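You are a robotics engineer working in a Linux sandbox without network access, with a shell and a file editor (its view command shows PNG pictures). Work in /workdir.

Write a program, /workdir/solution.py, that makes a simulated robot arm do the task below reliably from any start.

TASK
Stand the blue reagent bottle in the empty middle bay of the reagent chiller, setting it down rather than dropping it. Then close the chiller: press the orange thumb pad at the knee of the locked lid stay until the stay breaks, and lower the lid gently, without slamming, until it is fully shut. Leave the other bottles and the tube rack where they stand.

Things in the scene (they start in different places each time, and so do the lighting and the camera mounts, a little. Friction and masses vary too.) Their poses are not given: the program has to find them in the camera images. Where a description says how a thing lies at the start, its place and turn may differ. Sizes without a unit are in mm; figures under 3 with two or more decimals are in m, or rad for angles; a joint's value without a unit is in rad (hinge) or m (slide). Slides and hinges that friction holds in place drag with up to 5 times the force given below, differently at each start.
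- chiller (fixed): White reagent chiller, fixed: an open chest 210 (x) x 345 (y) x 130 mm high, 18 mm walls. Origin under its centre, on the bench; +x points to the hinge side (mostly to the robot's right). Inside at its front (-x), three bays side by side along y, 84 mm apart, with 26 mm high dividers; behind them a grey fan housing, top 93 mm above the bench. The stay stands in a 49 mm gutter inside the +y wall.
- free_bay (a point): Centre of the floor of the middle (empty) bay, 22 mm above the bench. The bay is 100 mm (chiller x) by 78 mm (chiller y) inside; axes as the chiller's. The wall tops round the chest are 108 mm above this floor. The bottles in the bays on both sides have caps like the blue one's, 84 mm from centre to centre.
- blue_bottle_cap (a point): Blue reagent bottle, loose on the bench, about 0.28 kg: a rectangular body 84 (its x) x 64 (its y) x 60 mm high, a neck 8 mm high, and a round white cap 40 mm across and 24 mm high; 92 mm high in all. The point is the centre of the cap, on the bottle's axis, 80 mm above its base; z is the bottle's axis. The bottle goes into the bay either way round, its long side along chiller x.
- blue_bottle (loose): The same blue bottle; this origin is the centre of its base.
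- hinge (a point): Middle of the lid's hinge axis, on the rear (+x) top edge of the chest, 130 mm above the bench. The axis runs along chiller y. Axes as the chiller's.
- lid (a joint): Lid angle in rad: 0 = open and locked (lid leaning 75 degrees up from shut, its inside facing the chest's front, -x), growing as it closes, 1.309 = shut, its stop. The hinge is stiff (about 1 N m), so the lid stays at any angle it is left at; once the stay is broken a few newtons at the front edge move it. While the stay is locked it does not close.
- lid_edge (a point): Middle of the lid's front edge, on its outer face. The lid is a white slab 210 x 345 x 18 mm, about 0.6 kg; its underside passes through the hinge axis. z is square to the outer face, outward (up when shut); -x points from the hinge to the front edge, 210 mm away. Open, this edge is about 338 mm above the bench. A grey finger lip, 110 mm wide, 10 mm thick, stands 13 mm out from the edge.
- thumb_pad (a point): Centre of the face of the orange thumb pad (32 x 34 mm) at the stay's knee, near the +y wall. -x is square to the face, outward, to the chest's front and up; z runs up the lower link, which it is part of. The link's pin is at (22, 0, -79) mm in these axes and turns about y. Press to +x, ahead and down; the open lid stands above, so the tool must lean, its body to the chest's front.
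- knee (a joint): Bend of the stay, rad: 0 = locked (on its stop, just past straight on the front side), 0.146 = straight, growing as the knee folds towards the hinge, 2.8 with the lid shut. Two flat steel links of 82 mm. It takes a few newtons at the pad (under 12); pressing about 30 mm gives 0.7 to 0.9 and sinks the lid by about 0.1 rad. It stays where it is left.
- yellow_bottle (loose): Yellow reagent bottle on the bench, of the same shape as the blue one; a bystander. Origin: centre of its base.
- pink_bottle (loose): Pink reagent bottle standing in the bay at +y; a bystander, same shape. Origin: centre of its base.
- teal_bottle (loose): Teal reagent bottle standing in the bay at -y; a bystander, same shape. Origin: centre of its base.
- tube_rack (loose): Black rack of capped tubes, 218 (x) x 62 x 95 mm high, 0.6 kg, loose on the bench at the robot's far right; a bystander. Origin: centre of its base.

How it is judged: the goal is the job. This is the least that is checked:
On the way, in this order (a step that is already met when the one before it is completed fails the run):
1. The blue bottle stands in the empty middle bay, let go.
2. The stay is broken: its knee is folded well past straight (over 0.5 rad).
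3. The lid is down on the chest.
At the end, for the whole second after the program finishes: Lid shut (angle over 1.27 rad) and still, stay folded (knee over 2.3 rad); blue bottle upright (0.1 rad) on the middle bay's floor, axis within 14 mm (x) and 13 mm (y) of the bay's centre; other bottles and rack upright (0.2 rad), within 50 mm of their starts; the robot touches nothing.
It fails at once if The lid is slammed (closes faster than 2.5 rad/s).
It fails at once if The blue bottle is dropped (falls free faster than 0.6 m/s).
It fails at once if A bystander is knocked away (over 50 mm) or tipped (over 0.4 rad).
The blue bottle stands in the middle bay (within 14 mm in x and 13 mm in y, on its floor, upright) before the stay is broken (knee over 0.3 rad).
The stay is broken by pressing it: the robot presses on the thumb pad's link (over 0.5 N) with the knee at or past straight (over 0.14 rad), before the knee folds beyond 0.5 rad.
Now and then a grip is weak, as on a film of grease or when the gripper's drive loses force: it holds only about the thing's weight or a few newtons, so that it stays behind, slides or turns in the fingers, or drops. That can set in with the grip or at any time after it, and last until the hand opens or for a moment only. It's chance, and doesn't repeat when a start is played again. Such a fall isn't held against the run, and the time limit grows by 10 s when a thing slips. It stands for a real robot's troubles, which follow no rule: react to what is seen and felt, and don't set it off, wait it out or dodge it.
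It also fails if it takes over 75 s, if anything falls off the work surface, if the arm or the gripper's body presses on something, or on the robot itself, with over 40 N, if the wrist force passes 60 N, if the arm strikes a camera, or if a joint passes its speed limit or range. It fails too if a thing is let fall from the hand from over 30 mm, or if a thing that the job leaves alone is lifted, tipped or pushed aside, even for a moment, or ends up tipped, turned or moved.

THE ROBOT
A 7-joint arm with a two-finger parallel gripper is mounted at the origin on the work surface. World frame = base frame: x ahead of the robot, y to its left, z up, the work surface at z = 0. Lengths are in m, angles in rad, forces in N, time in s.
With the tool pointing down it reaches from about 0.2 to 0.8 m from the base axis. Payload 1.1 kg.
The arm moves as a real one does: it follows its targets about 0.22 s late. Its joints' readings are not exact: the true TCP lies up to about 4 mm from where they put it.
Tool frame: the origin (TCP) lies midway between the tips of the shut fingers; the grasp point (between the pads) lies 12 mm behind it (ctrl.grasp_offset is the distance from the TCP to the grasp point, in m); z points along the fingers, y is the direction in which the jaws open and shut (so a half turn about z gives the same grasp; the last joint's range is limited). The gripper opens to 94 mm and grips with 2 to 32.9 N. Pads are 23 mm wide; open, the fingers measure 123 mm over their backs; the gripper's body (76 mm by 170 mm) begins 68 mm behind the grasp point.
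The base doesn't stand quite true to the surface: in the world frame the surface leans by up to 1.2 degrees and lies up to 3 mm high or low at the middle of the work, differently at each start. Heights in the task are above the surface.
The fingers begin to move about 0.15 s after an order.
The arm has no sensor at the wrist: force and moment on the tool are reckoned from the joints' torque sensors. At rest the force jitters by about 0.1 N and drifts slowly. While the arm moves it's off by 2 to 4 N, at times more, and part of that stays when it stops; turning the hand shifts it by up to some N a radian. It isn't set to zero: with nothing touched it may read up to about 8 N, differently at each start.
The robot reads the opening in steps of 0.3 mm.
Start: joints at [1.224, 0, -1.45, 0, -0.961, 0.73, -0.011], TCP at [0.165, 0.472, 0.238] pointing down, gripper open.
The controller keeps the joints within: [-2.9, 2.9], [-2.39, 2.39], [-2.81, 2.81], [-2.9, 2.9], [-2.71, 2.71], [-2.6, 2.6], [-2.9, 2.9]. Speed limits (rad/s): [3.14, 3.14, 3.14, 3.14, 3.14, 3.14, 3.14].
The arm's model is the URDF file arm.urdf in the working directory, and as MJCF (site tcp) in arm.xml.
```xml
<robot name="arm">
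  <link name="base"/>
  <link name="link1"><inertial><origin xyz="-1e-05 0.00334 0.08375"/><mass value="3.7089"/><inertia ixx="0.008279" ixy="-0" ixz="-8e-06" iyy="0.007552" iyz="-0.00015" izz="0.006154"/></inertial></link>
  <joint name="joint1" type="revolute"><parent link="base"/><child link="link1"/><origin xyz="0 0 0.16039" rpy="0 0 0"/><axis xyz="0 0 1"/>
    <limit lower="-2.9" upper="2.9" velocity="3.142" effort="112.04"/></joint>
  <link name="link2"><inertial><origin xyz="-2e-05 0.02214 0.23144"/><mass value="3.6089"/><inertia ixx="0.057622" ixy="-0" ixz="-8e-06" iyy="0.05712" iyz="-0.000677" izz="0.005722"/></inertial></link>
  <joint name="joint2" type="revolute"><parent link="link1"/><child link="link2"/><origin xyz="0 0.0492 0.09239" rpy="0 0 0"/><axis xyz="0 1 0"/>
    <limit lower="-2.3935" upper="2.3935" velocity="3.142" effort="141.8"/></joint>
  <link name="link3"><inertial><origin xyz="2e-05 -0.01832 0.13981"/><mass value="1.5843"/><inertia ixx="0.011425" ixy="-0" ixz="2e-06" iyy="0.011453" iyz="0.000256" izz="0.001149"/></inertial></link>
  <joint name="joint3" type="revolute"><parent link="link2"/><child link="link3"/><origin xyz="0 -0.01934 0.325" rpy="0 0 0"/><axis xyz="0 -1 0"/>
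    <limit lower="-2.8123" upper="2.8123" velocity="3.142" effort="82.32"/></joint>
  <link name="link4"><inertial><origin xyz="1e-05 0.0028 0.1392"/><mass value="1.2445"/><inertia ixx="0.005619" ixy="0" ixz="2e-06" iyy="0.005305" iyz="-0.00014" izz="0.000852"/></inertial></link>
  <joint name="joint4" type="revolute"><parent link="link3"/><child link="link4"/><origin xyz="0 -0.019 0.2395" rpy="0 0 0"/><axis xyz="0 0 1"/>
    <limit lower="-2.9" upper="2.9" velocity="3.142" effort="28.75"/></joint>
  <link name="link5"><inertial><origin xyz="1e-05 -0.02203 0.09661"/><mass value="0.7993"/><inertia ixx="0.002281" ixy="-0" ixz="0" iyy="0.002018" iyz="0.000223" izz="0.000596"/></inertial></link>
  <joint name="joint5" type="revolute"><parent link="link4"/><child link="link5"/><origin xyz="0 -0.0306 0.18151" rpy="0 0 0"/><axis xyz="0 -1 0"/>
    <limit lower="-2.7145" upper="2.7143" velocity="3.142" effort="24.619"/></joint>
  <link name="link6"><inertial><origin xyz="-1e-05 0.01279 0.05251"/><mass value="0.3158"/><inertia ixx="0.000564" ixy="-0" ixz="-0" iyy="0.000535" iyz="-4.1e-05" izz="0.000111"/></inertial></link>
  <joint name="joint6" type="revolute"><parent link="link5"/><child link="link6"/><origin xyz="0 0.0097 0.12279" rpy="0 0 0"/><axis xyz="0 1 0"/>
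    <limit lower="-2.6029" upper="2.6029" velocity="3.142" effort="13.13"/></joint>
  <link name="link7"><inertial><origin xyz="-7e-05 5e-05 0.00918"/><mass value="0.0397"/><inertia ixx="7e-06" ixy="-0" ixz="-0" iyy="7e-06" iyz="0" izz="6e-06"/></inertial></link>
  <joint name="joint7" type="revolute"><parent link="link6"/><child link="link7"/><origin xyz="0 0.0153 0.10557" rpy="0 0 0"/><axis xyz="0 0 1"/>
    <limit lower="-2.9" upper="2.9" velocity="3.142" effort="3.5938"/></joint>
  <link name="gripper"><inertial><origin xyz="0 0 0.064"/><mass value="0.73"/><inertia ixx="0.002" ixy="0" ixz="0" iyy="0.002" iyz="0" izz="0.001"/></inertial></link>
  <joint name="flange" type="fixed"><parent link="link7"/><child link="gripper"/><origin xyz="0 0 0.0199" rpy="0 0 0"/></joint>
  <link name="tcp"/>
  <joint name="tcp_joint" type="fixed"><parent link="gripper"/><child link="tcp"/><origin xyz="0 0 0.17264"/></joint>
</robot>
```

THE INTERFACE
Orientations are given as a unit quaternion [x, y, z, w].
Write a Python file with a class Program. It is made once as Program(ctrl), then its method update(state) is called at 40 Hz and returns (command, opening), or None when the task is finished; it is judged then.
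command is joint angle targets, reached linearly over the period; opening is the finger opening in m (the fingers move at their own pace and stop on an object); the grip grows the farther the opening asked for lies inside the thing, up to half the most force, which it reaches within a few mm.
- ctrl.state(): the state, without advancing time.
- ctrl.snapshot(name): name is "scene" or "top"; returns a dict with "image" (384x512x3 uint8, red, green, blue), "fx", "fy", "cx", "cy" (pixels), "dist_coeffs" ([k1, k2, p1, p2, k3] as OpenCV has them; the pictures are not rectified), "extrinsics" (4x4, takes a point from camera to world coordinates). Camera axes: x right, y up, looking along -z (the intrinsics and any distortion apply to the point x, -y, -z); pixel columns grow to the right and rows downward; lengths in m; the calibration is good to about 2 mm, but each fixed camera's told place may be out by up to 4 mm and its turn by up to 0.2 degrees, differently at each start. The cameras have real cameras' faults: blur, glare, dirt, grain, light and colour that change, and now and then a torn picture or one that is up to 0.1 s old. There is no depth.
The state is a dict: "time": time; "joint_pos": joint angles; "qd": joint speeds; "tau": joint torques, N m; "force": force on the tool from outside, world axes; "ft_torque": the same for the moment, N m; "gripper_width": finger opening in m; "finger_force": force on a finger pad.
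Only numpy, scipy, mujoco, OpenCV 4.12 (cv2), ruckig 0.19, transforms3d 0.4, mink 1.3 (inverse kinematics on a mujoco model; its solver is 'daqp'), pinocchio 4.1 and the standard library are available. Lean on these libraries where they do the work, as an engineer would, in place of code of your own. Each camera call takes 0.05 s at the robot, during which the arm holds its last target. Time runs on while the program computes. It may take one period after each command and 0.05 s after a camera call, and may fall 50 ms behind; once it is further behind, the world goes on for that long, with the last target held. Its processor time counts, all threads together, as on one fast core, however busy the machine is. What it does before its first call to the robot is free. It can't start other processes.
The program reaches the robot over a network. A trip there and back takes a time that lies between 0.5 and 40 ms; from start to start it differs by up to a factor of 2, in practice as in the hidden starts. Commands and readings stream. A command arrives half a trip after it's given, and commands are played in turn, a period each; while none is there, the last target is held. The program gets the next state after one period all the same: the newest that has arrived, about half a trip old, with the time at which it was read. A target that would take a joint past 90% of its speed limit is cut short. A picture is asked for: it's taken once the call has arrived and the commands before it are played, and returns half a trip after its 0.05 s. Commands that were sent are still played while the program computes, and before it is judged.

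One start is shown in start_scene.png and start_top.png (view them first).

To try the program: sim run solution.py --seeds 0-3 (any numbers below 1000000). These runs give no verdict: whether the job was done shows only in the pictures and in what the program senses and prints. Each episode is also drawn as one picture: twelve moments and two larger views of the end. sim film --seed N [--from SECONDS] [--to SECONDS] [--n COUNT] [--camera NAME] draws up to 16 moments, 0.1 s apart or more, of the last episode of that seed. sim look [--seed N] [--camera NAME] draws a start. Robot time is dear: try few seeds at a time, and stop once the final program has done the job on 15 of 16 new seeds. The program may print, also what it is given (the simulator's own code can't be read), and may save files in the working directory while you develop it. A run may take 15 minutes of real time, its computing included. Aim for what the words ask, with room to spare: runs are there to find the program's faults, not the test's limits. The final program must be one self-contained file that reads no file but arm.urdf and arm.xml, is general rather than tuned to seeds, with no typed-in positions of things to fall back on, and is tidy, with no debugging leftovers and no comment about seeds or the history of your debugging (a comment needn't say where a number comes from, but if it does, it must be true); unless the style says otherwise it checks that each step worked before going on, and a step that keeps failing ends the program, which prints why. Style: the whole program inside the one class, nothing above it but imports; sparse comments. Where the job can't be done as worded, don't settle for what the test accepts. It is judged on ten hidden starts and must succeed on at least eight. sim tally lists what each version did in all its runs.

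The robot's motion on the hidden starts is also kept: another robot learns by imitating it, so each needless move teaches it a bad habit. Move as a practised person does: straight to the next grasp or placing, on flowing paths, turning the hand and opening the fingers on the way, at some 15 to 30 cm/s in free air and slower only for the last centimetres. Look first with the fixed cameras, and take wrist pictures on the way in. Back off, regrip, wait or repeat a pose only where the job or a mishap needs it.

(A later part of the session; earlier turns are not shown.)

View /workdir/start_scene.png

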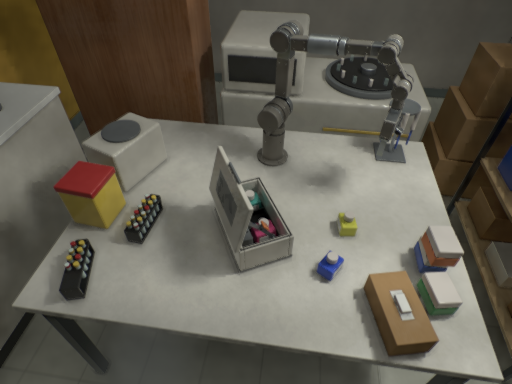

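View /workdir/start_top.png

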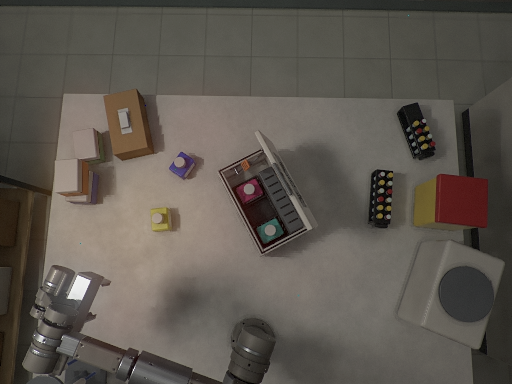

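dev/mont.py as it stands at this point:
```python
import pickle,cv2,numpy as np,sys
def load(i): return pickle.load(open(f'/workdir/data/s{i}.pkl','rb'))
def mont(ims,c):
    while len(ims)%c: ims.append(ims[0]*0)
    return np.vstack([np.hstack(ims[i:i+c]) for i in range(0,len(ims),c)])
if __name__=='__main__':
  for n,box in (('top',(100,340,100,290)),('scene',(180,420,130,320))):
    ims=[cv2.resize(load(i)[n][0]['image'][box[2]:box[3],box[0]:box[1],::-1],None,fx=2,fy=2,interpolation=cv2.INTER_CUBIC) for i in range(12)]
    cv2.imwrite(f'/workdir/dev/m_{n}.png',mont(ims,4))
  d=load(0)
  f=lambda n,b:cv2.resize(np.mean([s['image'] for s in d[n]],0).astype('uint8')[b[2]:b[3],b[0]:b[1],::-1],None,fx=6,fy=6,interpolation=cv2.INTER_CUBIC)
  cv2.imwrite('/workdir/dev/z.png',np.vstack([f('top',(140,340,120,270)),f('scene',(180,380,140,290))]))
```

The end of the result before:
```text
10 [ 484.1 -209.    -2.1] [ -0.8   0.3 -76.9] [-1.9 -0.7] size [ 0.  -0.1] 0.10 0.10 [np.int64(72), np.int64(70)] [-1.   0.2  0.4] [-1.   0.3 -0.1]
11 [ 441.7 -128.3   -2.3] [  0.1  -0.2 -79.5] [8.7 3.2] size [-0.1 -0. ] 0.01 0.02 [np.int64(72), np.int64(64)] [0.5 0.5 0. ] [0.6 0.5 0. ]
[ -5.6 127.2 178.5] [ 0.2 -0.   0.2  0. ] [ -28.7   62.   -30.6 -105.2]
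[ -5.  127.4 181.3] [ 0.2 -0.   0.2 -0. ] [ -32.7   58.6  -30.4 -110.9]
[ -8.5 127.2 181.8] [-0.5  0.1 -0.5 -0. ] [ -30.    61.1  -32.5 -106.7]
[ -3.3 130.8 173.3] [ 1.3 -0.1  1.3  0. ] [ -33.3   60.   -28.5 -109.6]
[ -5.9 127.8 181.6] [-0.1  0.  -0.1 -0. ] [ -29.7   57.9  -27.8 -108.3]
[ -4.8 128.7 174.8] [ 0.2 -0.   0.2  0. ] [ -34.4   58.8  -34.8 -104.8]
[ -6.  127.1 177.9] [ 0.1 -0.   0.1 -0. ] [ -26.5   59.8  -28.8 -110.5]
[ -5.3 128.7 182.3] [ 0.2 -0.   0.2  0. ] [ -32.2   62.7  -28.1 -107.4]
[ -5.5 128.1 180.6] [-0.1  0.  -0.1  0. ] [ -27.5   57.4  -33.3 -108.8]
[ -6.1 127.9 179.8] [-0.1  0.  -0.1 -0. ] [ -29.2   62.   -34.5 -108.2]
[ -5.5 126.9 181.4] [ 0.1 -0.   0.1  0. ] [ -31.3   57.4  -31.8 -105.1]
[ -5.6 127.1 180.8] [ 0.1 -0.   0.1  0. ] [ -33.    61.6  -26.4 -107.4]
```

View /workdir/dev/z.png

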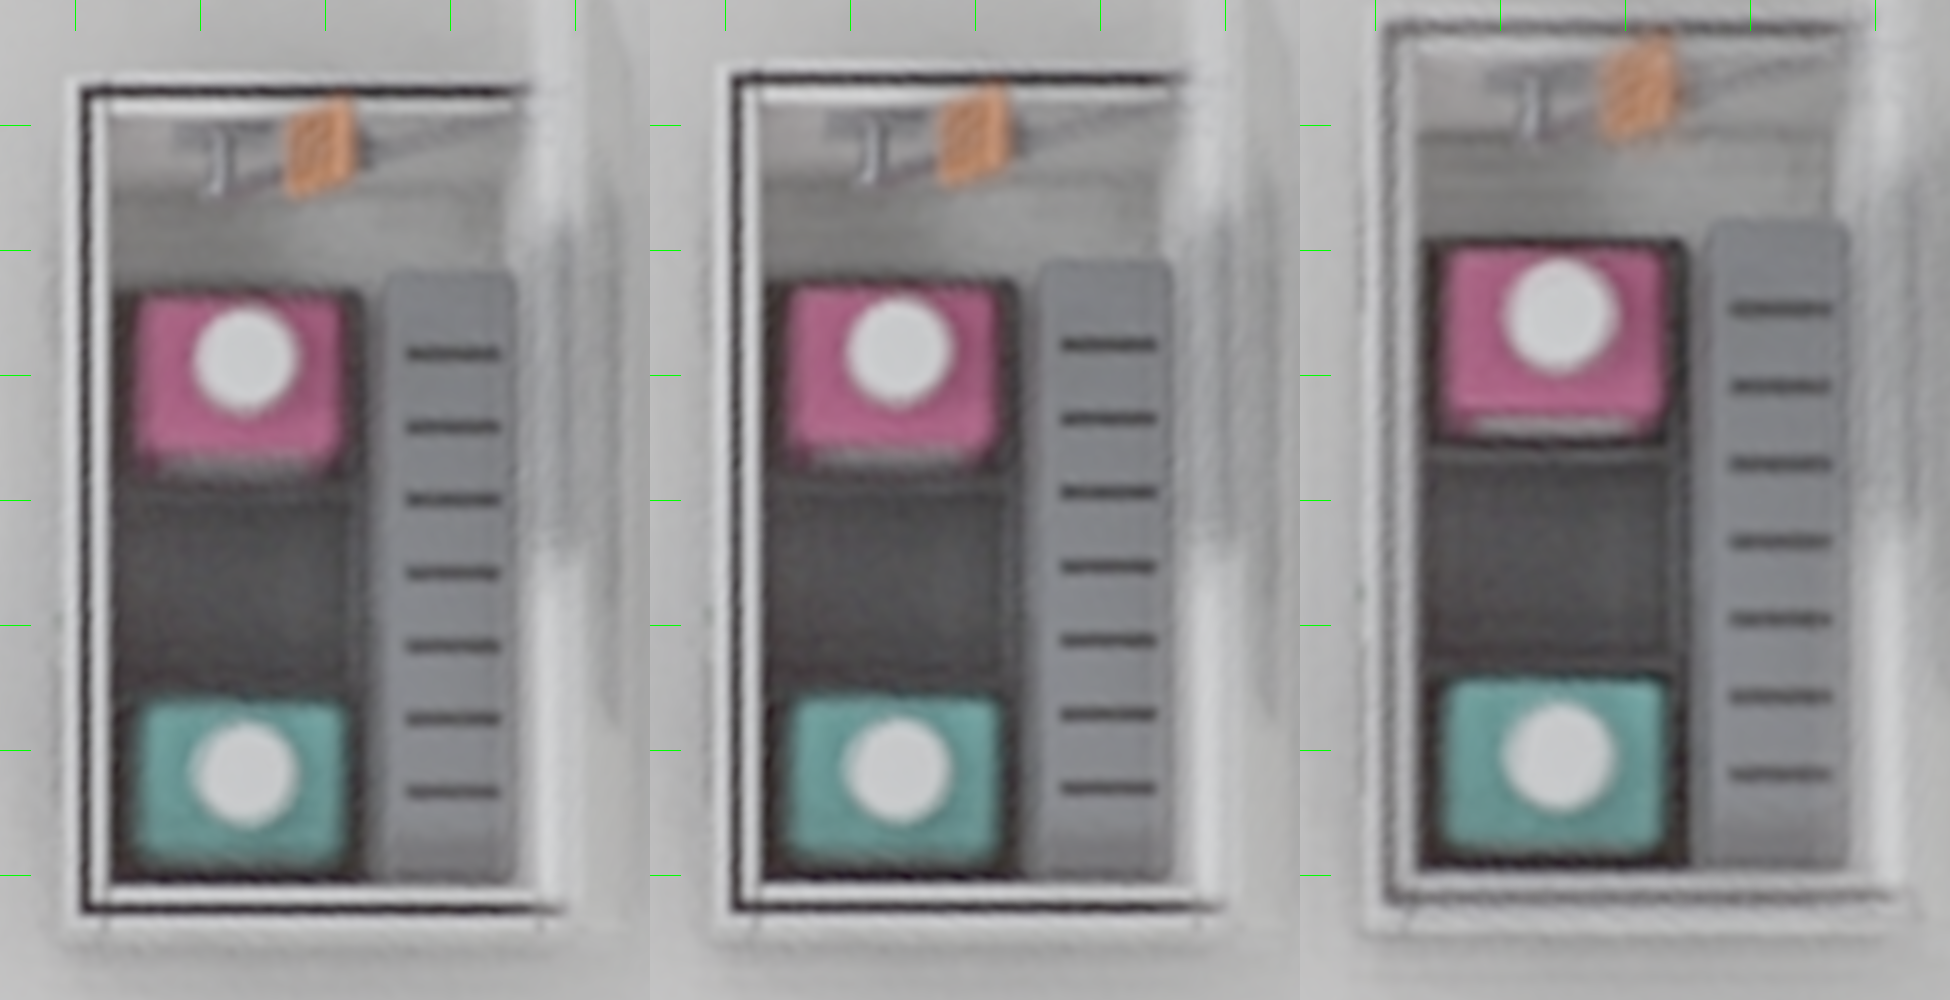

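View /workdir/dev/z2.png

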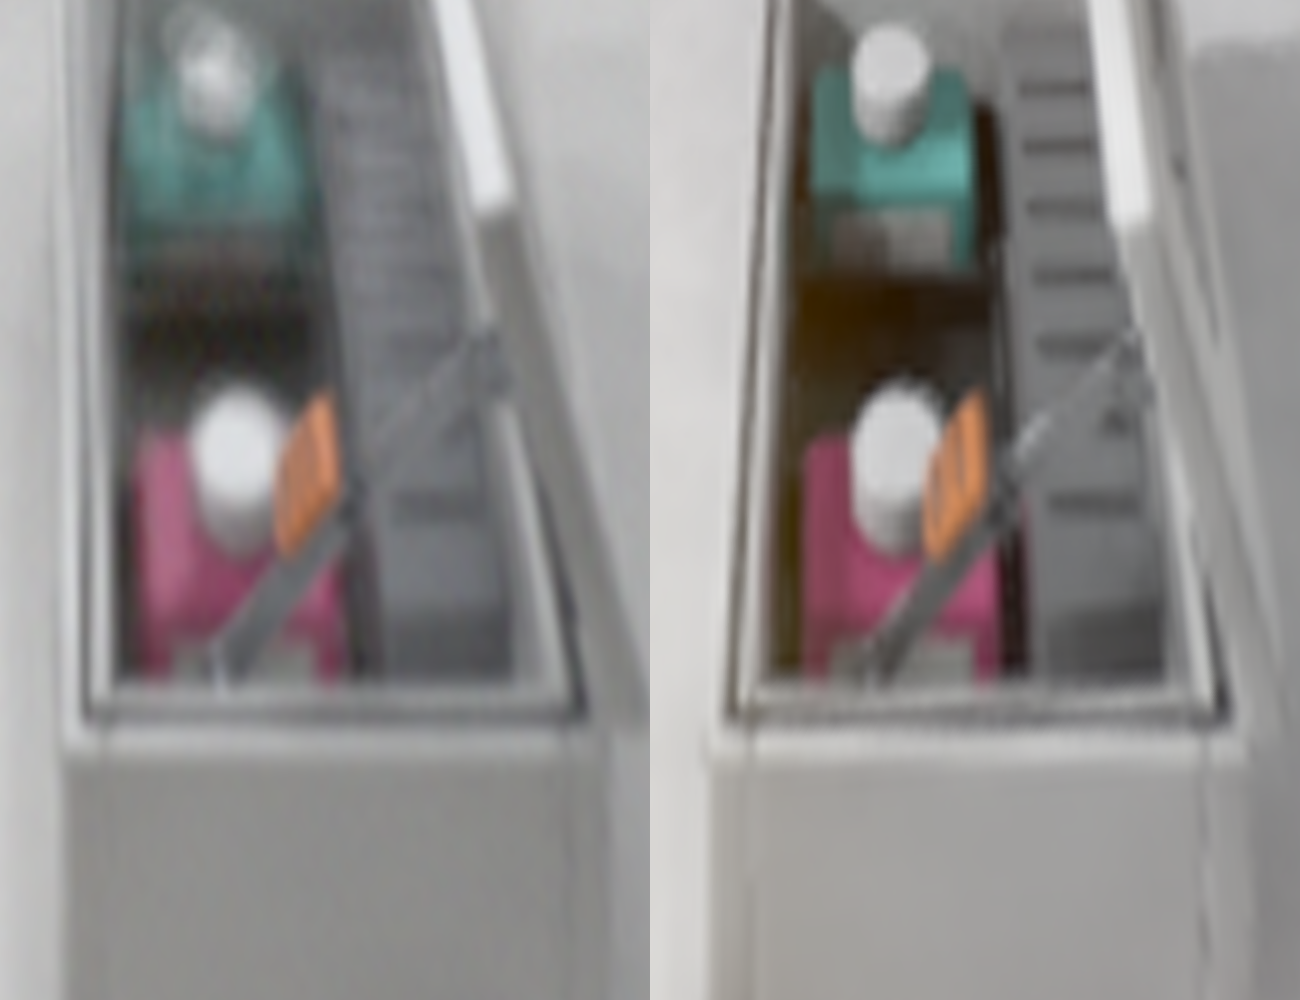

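```bash
cd /workdir; cat > solution.py <<'E'
import itertools

import cv2
import mink
import mujoco
import numpy as np
from scipy.ndimage import map_coordinates, uniform_filter1d
from scipy.optimize import least_squares
from scipy.spatial.transform import Rotation, Slerp
from scipy.special import ndtr


class Program:
    """Stands the blue bottle in the chiller, breaks the lid stay and shuts the lid.

    Poses are 4x4 matrices in the chiller's frame unless they are said to be in the world's.
    """

    class Failure(Exception):
        pass

    DT = 0.025
    FAST, SLOW = 0.27, 0.03
    TURN_RATE = 1.5

    # The chiller's shape, in its own frame.
    BAY = np.array([-0.031, -0.024, 0.022])
    GASKET = np.array([0.096, 0.1635, 0.131])
    HINGE = np.array([0.105, 0.0, 0.130])
    STAY_PIN = np.array([-0.042, 0.1275, 0.107])
    STAY_LEAN = 0.72
    LID_SHUT = 1.309

    BODY = np.array([0.084, 0.064, 0.060])
    CAP_HEIGHT, CAP_WIDTH = 0.080, 0.040

    def __init__(self, ctrl):
        self.model = mujoco.MjModel.from_xml_path("arm.xml")
        self.target = mink.Configuration(self.model)
        self.measured = mink.Configuration(self.model)
        self.reach_task = mink.FrameTask("tcp", "site", position_cost=1.0, orientation_cost=0.3)
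        self.posture_task = mink.PostureTask(self.model, cost=[0, 0, 0, 2e-3, 2e-3, 2e-3, 0], gain=0.02)
        self.limits = [mink.ConfigurationLimit(self.model, min_distance_from_limits=0.05)]
        self.ctrl = ctrl
        self.cameras = {}
        self.job = self.run()

    def update(self, state):
        self.state = state
        try:
            next(self.job)
        except StopIteration:
            return None
        except self.Failure as failure:
            print("Stopped:", failure)
            return None
        return self.target.q.copy(), self.opening

    # ---- geometry ----

    @staticmethod
    def frame(position=(0, 0, 0), rotvec=(0, 0, 0)):
        pose = np.eye(4)
        pose[:3, :3] = cv2.Rodrigues(np.array(rotvec, float))[0]
        pose[:3, 3] = position
        return pose

    @staticmethod
    def apply(pose, points):
        return np.asarray(points) @ pose[:3, :3].T + pose[:3, 3]

    @staticmethod
    def box(low, high):
        return np.array(list(itertools.product(*zip(low, high))))

    @staticmethod
    def heading(pose):
        return np.arctan2(pose[1, 0], pose[0, 0])

    # ---- seeing ----

    def look(self, name, count=1):
        """A view: calibration plus the median of some pictures, scaled so that the bench is white."""
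        shots = [self.ctrl.snapshot(name) for _ in range(count)]
        view = dict(shots[0], name=name)
        view["pose"] = self.cameras.get(name, view["extrinsics"])
        image = np.sort([shot["image"] for shot in shots], axis=0)[count // 2].astype(np.float32)
        radius, angle = np.meshgrid(np.linspace(0.25, 0.7, 20), np.linspace(-1, 1, 40))
        bench = np.c_[(radius * np.cos(angle)).ravel(), (radius * np.sin(angle)).ravel(), np.zeros(radius.size)]
        u, v = self.project(dict(view, pose=view["extrinsics"]), bench).astype(int).T
        view["image"] = image / np.median(image[v, u], axis=0)
        return view

    @staticmethod
    def project(view, points):
        local = (points - view["pose"][:3, 3]) @ view["pose"][:3, :3]
        x, y = -local[..., 0] / local[..., 2], local[..., 1] / local[..., 2]
        k1, k2, p1, p2, k3 = view["dist_coeffs"]
        r = x * x + y * y
        radial = 1 + r * (k1 + r * (k2 + r * k3))
        return np.stack([view["fx"] * (x * radial + 2 * p1 * x * y + p2 * (r + 2 * x * x)) + view["cx"],
                         view["fy"] * (y * radial + 2 * p2 * x * y + p1 * (r + 2 * y * y)) + view["cy"]], -1)

    @staticmethod
    def unproject(view, pixel, height):
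        matrix = np.array([[view["fx"], 0, view["cx"]], [0, view["fy"], view["cy"]], [0, 0, 1]])
        x, y = cv2.undistortPoints(np.reshape(pixel, (1, 1, 2)), matrix, view["dist_coeffs"]).ravel()
        origin, ray = view["pose"][:3, 3], view["pose"][:3, :3] @ [x, -y, -1]
        return origin + ray * (height - origin[2]) / ray[2]

    @staticmethod
    def coloured(view, hue):
        hsv = cv2.cvtColor(cv2.GaussianBlur(view["image"], (0, 0), 0.8), cv2.COLOR_RGB2HSV)
        near = np.abs((hsv[..., 0] - hue + 180) % 360 - 180) < 22
        return near & (hsv[..., 1] > 0.25) & (hsv[..., 1] * hsv[..., 2] > 0.13)

    def blobs(self, view, hue, height):
        """Centres of the bottle-sized patches of one hue, taken to lie at the given height."""
        mask = cv2.morphologyEx(self.coloured(view, hue).astype(np.uint8), cv2.MORPH_CLOSE, np.ones((3, 3)))
        _, _, stats, centres = cv2.connectedComponentsWithStats(mask)
        return [self.unproject(view, centre, height)
                for centre, area in zip(centres, stats[:, cv2.CC_STAT_AREA]) if 70 < area < 1200]

    def find_chiller(self, views):
        """The chiller's pose in the world. The same fit trims the cameras' poses so that they agree."""
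        pairs = [(pink, teal) for pink in self.blobs(views[0], 335, 0.08) for teal in self.blobs(views[0], 172, 0.08)
                 if abs(np.linalg.norm(pink - teal) - 0.168) < 0.025]
        for pink, teal in pairs:
            yaw = np.arctan2(*(pink - teal)[1::-1]) - np.pi / 2
            guess = self.frame((pink + teal) / 2 * [1, 1, 0], (0, 0, yaw)) @ self.frame(self.BAY * [-1, -1, 0])
            chiller, cameras, support = self.fit_gasket(views, guess)
            if support[0] > 0.7 and support[1] > 0.4:
                for view, camera in zip(views, cameras):
                    view["pose"] = self.cameras[view["name"]] = np.linalg.inv(chiller) @ camera
                return chiller
        return None

    def fit_gasket(self, views, guess):
        """Fits the dark line along the tops of the front and side walls."""
        a, b, z = self.GASKET
        points = np.vstack([np.linspace((-a, -0.15, z), (-a, 0.15, z), 24),
                            np.linspace((-0.084, b, z), (0.056, b, z), 24),
                            np.linspace((-0.084, -b, z), (0.056, -b, z), 24)])
        along = np.repeat([[0, 1e-3, 0], [1e-3, 0, 0], [1e-3, 0, 0]], 24, axis=0)
        spread = np.r_[0.05, 0.05, 0.004, 0.01, 0.01, 0.2, np.tile(np.repeat([0.002, 0.0015], 3), 2)]
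        greys = [view["image"].mean(axis=2) for view in views]

        def poses(x):
            starts = [guess] + [view["extrinsics"] for view in views]
            return [start @ self.frame(step[:3], step[3:]) for start, step in zip(starts, (x * spread).reshape(3, 6))]

        def pixels(x, points):
            chiller, *cameras = poses(x)
            return np.array([self.project(dict(view, pose=camera), self.apply(chiller, points))
                             for view, camera in zip(views, cameras)])

        x = np.zeros(18)
        for reach, trust_scene in ((5, 0), (3, 0), (3, 1), (1.5, 1)):
            start = pixels(x, points)
            normal = (pixels(x, points + along) - start)[..., ::-1] * [1, -1]
            normal /= np.linalg.norm(normal, axis=-1, keepdims=True)
            offsets = np.arange(-reach - 1.5, reach + 1.55, 0.1)
            lines = start[:, :, None] + normal[:, :, None] * offsets[:, None]
            profile = np.array([cv2.remap(grey, line.astype(np.float32), None, cv2.INTER_CUBIC)
                                for grey, line in zip(greys, lines)])
            left, middle, right = profile[..., :-30], profile[..., 15:-15], profile[..., 30:]
            depth = np.where(np.minimum(left, right) > middle, (left + right) / 2 - middle, 0)
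            found = start + normal * offsets[15 + depth.argmax(axis=-1)][..., None]
            seen = (depth.max(axis=-1) > 0.06) * np.array([[1], [trust_scene]])

            def miss(x):
                return ((pixels(x, points) - found) * normal).sum(axis=-1)

            x = least_squares(lambda x: np.r_[(miss(x) * seen).ravel() / 0.4, x], x,
                              loss="soft_l1", ftol=1e-3, max_nfev=12).x
        chiller, *cameras = poses(x)
        return chiller, cameras, (seen * (np.abs(miss(x)) < 0.6)).mean(axis=1)

    def cover(self, view, points, pixels, blur=0.8):
        """How far each pixel is covered by the convex hull of the points."""
        hull = self.project(view, points)
        hull = hull[cv2.convexHull(hull.astype(np.float32), returnPoints=False).ravel()]
        side = np.roll(hull, -1, axis=0) - hull
        outward = side[:, ::-1] * [1, -1] / (np.linalg.norm(side, axis=1, keepdims=True) + 1e-9)
        outside = (outward @ pixels.T - (outward * hull).sum(axis=1)[:, None]).max(axis=0)
        return ndtr(-outside / blur)

    def patch(self, view, bottle, screens=()):
        """The pixels round the bottle that no screen hides, with their blueness."""
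        u, v = self.project(view, self.apply(bottle, (0, 0, 0.035))).astype(int)
        pixels = np.mgrid[u - 22:u + 23, v - 22:v + 23].reshape(2, -1).T
        keep = (np.linalg.norm(pixels - (u, v), axis=1) < 23) & (pixels >= 0).all(axis=1) & (pixels < (512, 384)).all(axis=1)
        for screen in screens:
            keep &= self.cover(view, screen, pixels) < 0.02
        pixels = pixels[keep]
        red, green, blue = view["image"][pixels[:, 1], pixels[:, 0]].T
        return view, pixels.astype(float), np.maximum(blue - np.maximum(red, green), -0.03)

    def mismatch(self, patch, bottle):
        """Blueness that a bottle at this pose leaves unexplained; each face has a shade of its own."""
        view, pixels, blueness = patch
        view = dict(view, pose=np.linalg.inv(bottle) @ view["pose"])
        eye = view["pose"][:3, 3]
        corners = self.box(self.BODY * [-0.5, -0.5, 0] + 0.001, self.BODY * [0.5, 0.5, 1] - 0.001)
        ring = np.exp(1j * np.linspace(0, 2 * np.pi, 12, endpoint=False)) * self.CAP_WIDTH / 2
        cap = np.array([(c.real, c.imag, z) for c in ring for z in (0.068, 0.092)])
        side = np.sign(eye[1]) * self.BODY[1] / 2
        label = self.box((-0.031, side, 0.012), (0.031, side, 0.044))
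        body = self.cover(view, corners, pixels)
        top = self.cover(view, corners[1::2], pixels)
        end = self.cover(view, corners[4:] if eye[0] > 0 else corners[:4], pixels)
        bare = 1 - self.cover(view, label, pixels) * np.clip(abs(eye[1]) / np.linalg.norm(eye) * 6, 0, 1)
        if eye[2] > self.BODY[2]:
            bare *= 1 - self.cover(view, cap, pixels)
        basis = np.c_[body * bare, top * bare, end * bare, np.ones(len(pixels))]
        shades = np.linalg.solve(basis.T @ basis + np.diag([1e-3, 8, 8, 1e-3]), basis.T @ blueness)
        return (basis @ shades - blueness) / (np.linalg.norm(blueness - blueness.mean()) + 1e-6)

    def fit_bottle(self, patches, guess, spread):
        """Best pose near the guess (spread: shifts and turns), and the share of the blue left unexplained."""
        free = np.flatnonzero(spread)

        def pose(x):
            step = np.zeros(6)
            step[free] = x * np.array(spread)[free]
            bottle = self.frame(rotvec=step[3:]) @ guess
            bottle[:3, 3] = guess[:3, 3] + step[:3]
            return bottle

        def residuals(x):
            bottle = pose(x - 10)
            return np.concatenate([40 * self.mismatch(patch, bottle) for patch in patches] + [x - 10])

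        fit = least_squares(residuals, np.full(len(free), 10.0), method="lm", diff_step=1e-4, ftol=3e-3, max_nfev=60)
        return pose(fit.x - 10), np.sum(fit.fun[:-len(free)] ** 2) / 1600 / len(patches)

    def find_bottle(self, views):
        guesses = []
        for centre in self.blobs(views[0], 232, 0.05):
            patches = [self.patch(view, self.frame(centre * [1, 1, 0])) for view in views]
            for yaw in np.arange(6) * np.pi / 6:
                guess = self.frame(centre * [1, 1, 0], (0, 0, yaw))
                guesses.append((sum(np.sum(self.mismatch(patch, guess) ** 2) for patch in patches), guess, patches))
        guesses.sort(key=lambda guess: guess[0])
        fits = [self.fit_bottle(patches, guess, (0.01, 0.01, 0.003, 0, 0, 0.5)) for _, guess, patches in guesses[:3]]
        return min(fits, key=lambda fit: fit[1]), fits

    def run(self):
        yield
E
cat > dev/off.py <<'E'
import sys,time,os; sys.path[:0]=['/workdir','/workdir/dev']; os.chdir('/workdir')
from mont import *
from solution import *
np.set_printoptions(precision=1,suppress=True,linewidth=200)
class Ctrl:
    grasp_offset=.0115
    def __init__(s,d): s.d=d;s.k={'top':0,'scene':0}
    def snapshot(s,n): s.k[n]+=1; return s.d[n][(s.k[n]-1)%len(s.d[n])]
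def overlay(p,view,B,k=6):
    u,v=p.project(view,p.apply(B,(0,0,.035))).astype(int)
    im=cv2.resize(np.clip(view['image'][v-24:v+25,u-24:u+25,::-1]*180,0,255).astype('u1'),None,fx=k,fy=k,interpolation=cv2.INTER_CUBIC)
    c=(p.project(view,p.apply(B,p.box(p.BODY*[-.5,-.5,0],p.BODY*[.5,.5,1])))-(u-24,v-24)+.5)*k
    for i in range(8):
        for b in (1,2,4):
            if not i&b: cv2.line(im,tuple(c[i].astype(int)),tuple(c[i|b].astype(int)),(0,255,255),1)
    a=np.linspace(0,6.3,20);c=(p.project(view,p.apply(B,np.c_[.02*np.cos(a),.02*np.sin(a),.092+0*a]))-(u-24,v-24)+.5)*k
    cv2.polylines(im,[c.astype(int)],True,(0,0,255));return im
if __name__=='__main__':
  ims=[];lab=[]
  for i in range(12):
    p=Program(Ctrl(load(i)));t=time.process_time()
    V=[p.look('top',3),p.look('scene',3)];t1=time.process_time();C=p.find_chiller(V);t2=time.process_time();(B,e),fits=p.find_bottle(V);t3=time.process_time()
    one=[p.fit_bottle([p.patch(v,B)],B,(.01,.01,0,0,0,.5))[0] for v in V]
    print(i,C[:3,3]*1e3,'%.1f'%np.degrees(p.heading(C)),B[:3,3]*1e3,'%.1f'%np.degrees(p.heading(B)),['%.3f'%f[1] for f in fits],[np.r_[(o-B)[:2,3]*1e3,np.degrees(p.heading(o@B.T))] for o in one],'t %.2f %.2f %.2f'%(t1-t,t2-t1,t3-t2))
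    ims+=[overlay(p,v,B) for v in V]
  cv2.imwrite('dev/z.png',mont(ims,6))
E
python dev/off.py
```

View /workdir/dev/z.png

```text
0 [ 503.2 -120.     2.6] -79.9 [-471.    99.3    1.9] 81.6 ['0.109', '0.109', '0.109'] [array([-0.2,  0.1, -2.3]), array([ 0.1, -0.2, -2. ])] t 0.03 0.11 0.23
1 [567.9  31.5  -2.5] -58.5 [-257.7  140.4    1.1] 92.1 ['0.051', '0.051', '0.051'] [array([-0.1,  0.2, -1.6]), array([-0. , -0.3, -2.2])] t 0.03 0.11 0.25
2 [532.7 -89.5   1.4] -78.2 [-484.   109.6   -0.1] 158.4 ['0.108', '0.108', '0.441'] [array([-1.5,  0.6, -2.2]), array([ 1.4,  0.6, -2.3])] t 0.03 0.08 0.25
3 [554.9 -19.1  -0.8] -66.8 [-294.5   63.9   -2. ] 114.9 ['0.082', '0.082', '0.423'] [array([ 0. , -0. , -0.8]), array([-0.1, -0.1, -1.3])] t 0.03 0.12 0.16
4 [ 557.5 -155.7    0.9] -78.5 [-507.4  -78.9   -0.2] 128.1 ['0.056', '0.056', '0.372'] [array([ 0.5, -0.1,  2.1]), array([-0.8, -0.5,  1.2])] t 0.03 0.11 0.18
5 [557.4 -70.8  -1.7] -73.6 [-429.9   34.5    1.3] 99.4 ['0.075', '0.075', '0.441'] [array([ 0. ,  0.1, -0.9]), array([-0.1, -0.2, -0.6])] t 0.04 0.10 0.16
6 [523.1 -15.7   0.9] -71.6 [-300.   136.1   -1.6] 22.5 ['0.064', '0.064', '0.064'] [array([ 0.4, -0.1, -2.5]), array([-0.6, -0.2, -2. ])] t 0.03 0.08 0.21
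7 [474.1 -73.6   0.8] -75.0 [-370.5   65.9    2.4] -13.0 ['0.046', '0.046', '0.046'] [array([ 0.1,  0.1, -1.8]), array([-0.1, -0.2, -0.7])] t 0.03 0.09 0.23
8 [584.4  53.5  -0.3] -62.2 [-227.  -119.3   -1.2] -7.4 ['0.056', '0.056', '0.056'] [array([-0.5,  0.3,  1.2]), array([ 0.3, -0.5,  1.9])] t 0.03 0.12 0.21
9 [561.2 -41.8  -1.7] -62.4 [-325.    87.5   -1.6] 115.0 ['0.067', '0.067', '0.067'] [array([-0.2,  0.2, -1.4]), array([ 0.2, -0.1, -1.5])] t 0.03 0.09 0.21
10 [ 483.9 -209.    -2.3] -76.9 [-433.1  114.6   -0.6] 177.2 ['0.043', '0.043', '0.043'] [array([-0.2,  0.1, -2.5]), array([ 0.2, -0.2, -2.1])] t 0.03 0.07 0.20
11 [ 441.7 -128.    -2.2] -79.5 [-419.9   -2.5   -3.8] 17.4 ['0.046', '0.046', '0.046'] [array([ 0.1,  0.1, -0.4]), array([ 0. , -0.2,  1.6])] t 0.02 0.11 0.22
```

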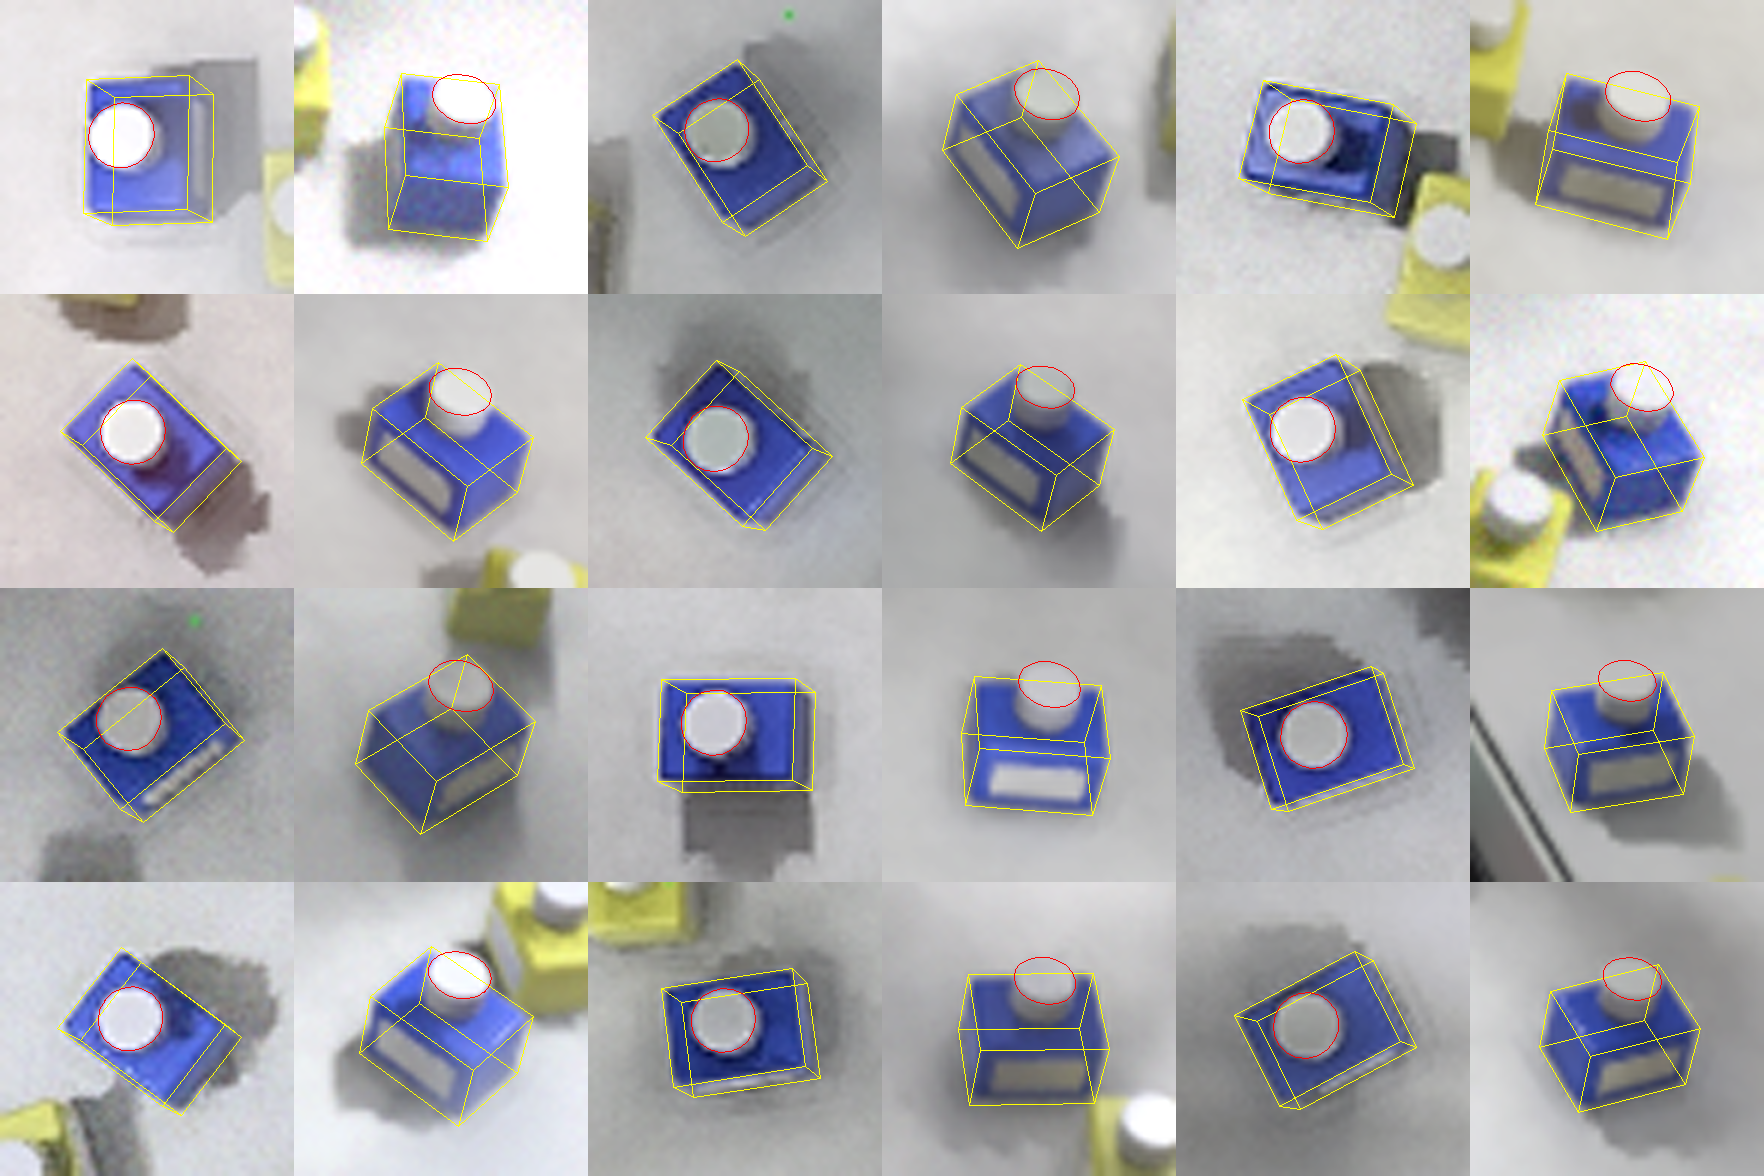

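```bash
cd /workdir; python - <<'E'
s=open('solution.py').read()
s=s[:s.index("    def run(self):")]
s=s.replace("        return min(fits, key=lambda fit: fit[1]), fits\n","        return min(fits, key=lambda fit: fit[1])\n").replace("guesses[:3]]","guesses[:2]]").replace("side, 0.012), (0.031, side, 0.044)","side, 0.010), (0.031, side, 0.042)")
s+='''    # ---- moving ----

    def tool(self, position, yaw, lean=0.0):
        """Tool pointing down, turned by yaw, its body leaning towards the chiller's rear by lean."""
        return self.frame(position, (0, lean, 0)) @ self.frame(rotvec=(0, 0, yaw)) @ np.diag([1, -1, -1, 1])

    def hand(self):
        self.measured.update(self.state["joint_pos"])
        return np.linalg.inv(self.chiller) @ self.measured.get_transform_frame_to_world("tcp", "site").as_matrix()

    def force(self):
        return self.state["force"] @ self.chiller[:3, :3]

    def command(self, pose):
        self.goal = pose
        self.reach_task.set_target(mink.SE3.from_matrix(self.chiller @ pose))
        for tasks in ([self.reach_task, self.posture_task], [self.reach_task]):
            velocity = mink.solve_ik(self.target, tasks, self.DT, "daqp", damping=1e-6, limits=self.limits)
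            self.target.integrate_inplace(velocity, self.DT)
        if np.linalg.norm(self.reach_task.compute_error(self.target)[:3]) > 0.01:
            raise self.Failure("the path leaves the arm's reach")

    def move(self, legs, stop=None):
        """Flows through legs of (pose, speed) with rounded corners. True if stop() cut the move short."""
        poses = np.array([self.goal] + [pose for pose, _ in legs])
        turns = Rotation.from_matrix(poses[:, :3, :3])
        spans = np.maximum(np.linalg.norm(np.diff(poses[:, :3, 3], axis=0), axis=1) / [speed for _, speed in legs],
                           (turns[1:] * turns[:-1].inv()).magnitude() / self.TURN_RATE)
        knots = np.r_[0, np.cumsum(spans + 1e-4)]
        times = np.clip(np.arange(-7, knots[-1] / self.DT + 9) * self.DT, 0, knots[-1])
        path = np.tile(np.eye(4), (len(times), 1, 1))
        path[:, :3, :3] = Slerp(knots, turns)(times).as_matrix()
        path[:, :3, 3] = np.transpose([np.interp(times, knots, axis) for axis in poses[:, :3, 3].T])
        for _ in range(2):
            path = uniform_filter1d(path, 9, axis=0, mode="nearest")
        path[:, :3, :3] = Rotation.from_matrix(path[:, :3, :3]).as_matrix()
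        for pose in path:
            if stop and stop():
                return True
            self.command(pose)
            yield
        return False

    def wait(self, seconds, stop=None):
        for _ in range(round(seconds / self.DT)):
            if stop and stop():
                return True
            yield
        return False

    def shifted(self, pose, shift):
        return self.frame(shift) @ pose

    # ---- the job ----

    def run(self):
        self.opening = self.state["gripper_width"]
        self.target.update(self.state["joint_pos"])
        self.posture_task.set_target(self.state["joint_pos"])
        views = [self.look("top", 3), self.look("scene", 3)]
        self.chiller = self.find_chiller(views)
        bottle, _ = self.find_bottle(views)
        self.goal = self.hand()
        yaw0 = self.heading(self.goal)
        yaw = yaw0 + (self.heading(bottle) - yaw0 + np.pi / 2) % np.pi - np.pi / 2
        self.yaw = np.pi * round(yaw / np.pi)
        h = 0.081 - self.ctrl.grasp_offset
        grasp = self.tool(bottle[:3, 3] + (0, 0, h), yaw)
        self.opening = 0.072
        self.mark("reach")
        yield from self.move([(self.shifted(grasp, (0, 0, 0.075)), self.FAST), (self.shifted(grasp, (0, 0, 0.02)), 0.18), (grasp, 0.08)])
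        self.opening = 0.025
        self.mark("close")
        yield from self.wait(1.0)
        self.mark("carry")
        x, y = bottle[:2, 3]
        bx, by, bz = self.BAY
        yield from self.move([(self.shifted(grasp, (0, 0, 0.02)), 0.12), (self.shifted(grasp, (0, 0, 0.14)), self.FAST),
                              (self.tool((-0.12, by + (y - by) * 0.05 / (bx - x), 0.165 + h), self.yaw), self.FAST),
                              (self.tool((bx, by, 0.16 + h), self.yaw), self.FAST),
                              (self.tool((bx, by, 0.14 + h), self.yaw), 0.15)])
        yield from self.wait(0.3)
        self.mark("hover", True)
        f0 = self.force()
        hit = yield from self.move([(self.tool((bx, by, 0.06 + h), self.yaw), 0.15), (self.tool((bx, by, 0.032 + h), self.yaw), 0.05),
                              (self.tool((bx, by, 0.012 + h), self.yaw), 0.02)], lambda: self.force()[2] - f0[2] > 9)
        self.mark("down %s" % hit)
        self.command(self.hand())
        yield from self.wait(0.3)
        self.opening = 0.062
        yield from self.wait(0.6)
        self.mark("open", True)

        def pad(turn, off=0.0):
            return self.apply(self.frame(self.STAY_PIN, (0, self.STAY_LEAN + turn, 0)), (-0.022 - off, 0, 0.079))
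        lean = -0.6
        yield from self.move([(self.tool((bx, by, 0.2), self.yaw), self.FAST), (self.tool(pad(0, 0.045), self.yaw, lean), self.FAST),
                              (self.tool(pad(0, 0.012), self.yaw, lean), 0.12)],
                             lambda: setattr(self, "opening", 0.0 if self.hand()[2, 3] > 0.125 else self.opening))
        yield from self.wait(0.3)
        self.mark("prepress", True)
        f0 = self.force()
        hit = yield from self.move([(self.tool(pad(t), self.yaw, lean), 0.04) for t in np.linspace(0, 0.38, 5)], lambda: np.linalg.norm(self.force() - f0) > 25)
        yield from self.wait(0.3)
        self.mark("pressed %s" % hit, True)

        def lid(a, off=0.0):
            lean = 0.25 * a
            p = self.apply(self.frame(self.HINGE, (0, a, 0)), (-0.18, 0, 0.018 + off + 0.01 * np.sin(a - lean)))
            return self.tool(p, self.yaw, lean)
        yield from self.move([(self.tool(pad(0, 0.02), self.yaw, lean), 0.2), (self.tool((-0.04, 0.06, 0.36), self.yaw, -0.15), self.FAST),
                              (self.tool((0.03, 0.03, 0.385), self.yaw, 0.1), self.FAST),
                              (self.tool((0.095, 0.0, 0.365), self.yaw, 0.3), self.FAST), (lid(1.31, 0.005), 0.2)])
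        yield from self.wait(0.3)
        self.mark("behind", True)
        f0 = self.force()
        hit = yield from self.move([(lid(1.25), 0.06), (lid(1.15), 0.06)] + [(lid(a), 0.14) for a in np.linspace(1.1, 0.07, 12)], lambda: np.linalg.norm(self.force() - f0) > 40)
        self.mark("nearly %s" % hit)
        f0 = self.force()
        hit = yield from self.move([(lid(-0.04), 0.015)], lambda: self.force()[2] - f0[2] > 10)
        self.mark("shut %s" % hit)
        self.command(self.hand())
        yield from self.move([(self.shifted(self.goal, (0, 0, 0.06)), 0.2)])
        yield from self.wait(0.3)
        self.mark("end", True)
'''
open('solution.py','w').write(s)
E
cat > dev/wrap.py <<'E'

import pickle
Base=Program
class Program(Base):
    def __init__(s,ctrl):
        s.L={'log':[],'marks':[],'shots':[]}
        class C:
            grasp_offset=ctrl.grasp_offset
            state=staticmethod(ctrl.state)
            def snapshot(_,n):
                r=ctrl.snapshot(n); s.L['shots'].append((s.state['time'],n,r,s.state['joint_pos'])); return r
        Base.__init__(s,C())
    def mark(s,t,pic=False):
        s.L['marks'].append((s.state['time'],t)); print('%.2f'%s.state['time'],t,(s.hand()[:3,3]*1e3).round(1),s.force().round(1),round(s.state['gripper_width']*1e3,1))
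        if pic: s.ctrl.snapshot('top'); s.ctrl.snapshot('scene')
    def update(s,st):
        r=Base.update(s,st)
        if getattr(s,'chiller',None) is not None and hasattr(s,'goal'):
            s.L['log'].append(np.r_[st['time'],s.hand()[:3,3],s.goal[:3,3],s.force(),st['gripper_width'],st['finger_force'],st['joint_pos'],st['ft_torque']@s.chiller[:3,:3],s.opening])
        if r is None:
            s.L['chiller']=s.chiller;s.L['cameras']=s.cameras
            tag='%.6f'%abs(s.L['shots'][0][2]['extrinsics'][0,3]);print('TAG',tag)
            pickle.dump(s.L,open('/workdir/data/r_%s.pkl'%tag,'wb'))
        return r
E
cat > dev/go.sh <<'E'
cd /workdir; cat solution.py ${2:-} dev/wrap.py > dev/run.py; sim run dev/run.py --seeds $1 | tee dev/last.log
awk '/^seed/{s=$2;sub(":","",s)} /TAG/{print "mv data/r_"$2".pkl data/r"s".pkl"}' dev/last.log | sh
E
cat > dev/plot.py <<'E'
import pickle,sys,cv2,numpy as np
L=pickle.load(open(f'/workdir/data/r{sys.argv[1]}.pkl','rb'));A=np.array(L['log']);t=A[:,0]
t0,t1=(float(sys.argv[2]),float(sys.argv[3])) if len(sys.argv)>2 else (0,t[-1])
A=A[(t>=t0)&(t<=t1)];t=A[:,0]
v=np.linalg.norm(np.gradient(A[:,1:4],t+np.arange(len(t))*1e-6,axis=0),axis=1).clip(0,.5)
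P=[('pos',A[:,1:7]*1e3),('force',A[:,7:10]),('width,ff',np.c_[A[:,10]*1e3,A[:,11]]),('speed',v[:,None]),('q',A[:,12:19]),('torque',A[:,19:22])]
W,H=1800,230;im=np.full((H*len(P),W,3),255,'u1');col=[(0,0,220),(0,160,0),(220,0,0),(150,150,255),(130,220,130),(255,170,170),(0,0,0)]
X=lambda t:50+(t-t0)/(t1-t0)*(W-60)
for k,(n,Y) in enumerate(P):
    lo,hi=Y.min(),Y.max()+1e-6;y=lambda v:k*H+H-10-(v-lo)/(hi-lo)*(H-25)
    for g in np.linspace(lo,hi,6): cv2.line(im,(50,int(y(g))),(W,int(y(g))),(225,)*3);cv2.putText(im,'%.3g'%g,(0,int(y(g))),0,.4,0)
    for j in range(Y.shape[1]): cv2.polylines(im,[np.c_[X(t),y(Y[:,j])].astype(int)],False,col[j],1,cv2.LINE_AA)
    cv2.putText(im,n,(60,k*H+25),0,.5,0)
for s in range(int(t0),int(t1)+1): cv2.putText(im,str(s),(int(X(s)),H*2),0,.4,0)
for m,n in L['marks']: cv2.line(im,(int(X(m)),0),(int(X(m)),H*len(P)),(180,)*3);cv2.putText(im,n[:8],(int(X(m)),12),0,.4,0)
cv2.imwrite('/workdir/dev/p.png',im)
E
cat > dev/kin.py <<'E'
from off import *
for i in range(12):
    p=Program(Ctrl(load(i)));p.mark=lambda *a:0
    st=dict(load(i)['state']);Q=[];t=time.process_time()
    while (r:=p.update(st)) is not None: st['joint_pos']=r[0];Q.append(r[0])
    Q=np.array(Q);np.set_printoptions(precision=2);print(i,len(Q)/40,Q.min(0),Q.max(0),abs(np.diff(Q,axis=0)).max(0)*40,(time.process_time()-t))
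E
python dev/kin.py
```

```text
0 21.475 [-0.58 -0.07 -1.76 -0.6  -1.13  0.55 -0.01] [ 1.22  0.47 -0.71  0.28 -0.81  1.05  1.65] [1.02 0.77 0.66 1.09 0.28 0.41 0.93] 0.5345238409999999
1 21.325 [-0.23  0.   -1.58 -0.6  -1.12  0.55 -2.21] [ 1.22  0.72 -0.33  0.28 -0.82  1.17 -0.01] [0.9  0.73 1.03 1.08 0.29 0.57 1.78] 0.48984194999999997
2 21.6 [-0.52 -0.   -1.69 -0.59 -1.13  0.54 -2.17] [ 1.22  0.59 -0.65  0.3  -0.81  1.05 -0.01] [0.99 0.79 0.67 1.09 0.27 0.4  0.88] 0.41158575499999994
3 20.925 [-0.36 -0.03 -1.67 -0.61 -1.12  0.53 -2.21] [ 1.22  0.54 -0.58  0.29 -0.79  1.07 -0.01] [0.97 0.73 0.77 1.11 0.28 0.45 1.97] 0.3689403050000002
4 21.2 [-0.56 -0.08 -1.71 -0.6  -1.12  0.54 -2.18] [ 1.22  0.76 -0.27  0.29 -0.81  1.19 -0.01] [0.9  0.72 1.04 1.08 0.29 0.59 1.19] 0.4533210580000002
5 21.125 [-0.45 -0.   -1.61 -0.59 -1.13  0.55 -2.17] [ 1.22  0.62 -0.47  0.3  -0.81  1.1   0.17] [0.94 0.74 0.79 1.08 0.28 0.46 1.73] 0.4959122090000001
6 21.15 [-0.38 -0.   -1.71 -0.59 -1.14  0.55 -2.15] [ 1.22  0.51 -0.68  0.29 -0.82  1.05 -0.01] [1.   0.81 0.64 1.07 0.26 0.39 1.18] 0.5046921449999999
7 20.95 [-0.52 -0.21 -1.89 -0.6  -1.13  0.54 -2.25] [ 1.22  0.29 -0.89  0.27 -0.8   1.01 -0.01] [1.1  0.79 0.59 1.1  0.28 0.39 1.02] 0.7246212060000001
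8 20.525 [-0.22 -0.23 -1.96 -0.6  -1.12  0.53 -2.13] [ 1.22  0.71 -0.34  0.3  -0.8   1.14 -0.01] [0.91 0.78 0.83 1.08 0.27 0.5  1.15] 0.754506041
9 20.975 [-0.36 -0.02 -1.61 -0.6  -1.13  0.55 -2.27] [ 1.22  0.71 -0.34  0.27 -0.81  1.17 -0.01] [0.9  0.83 1.12 1.1  0.31 0.6  1.86] 0.6006355010000002
10 21.525 [-0.68 -0.1  -1.73 -0.6  -1.14  0.52 -2.36] [ 1.22  0.61 -0.49  0.24 -0.79  1.13 -0.01] [0.98 0.86 1.11 1.11 0.33 0.57 1.06] 0.43369651799999964
11 20.9 [-0.64 -0.33 -1.95 -0.61 -1.13  0.52 -2.29] [ 1.22  0.25 -0.95  0.25 -0.79  1.01 -0.01] [1.13 0.78 0.64 1.1  0.28 0.39 1.33] 0.5541791079999996
```

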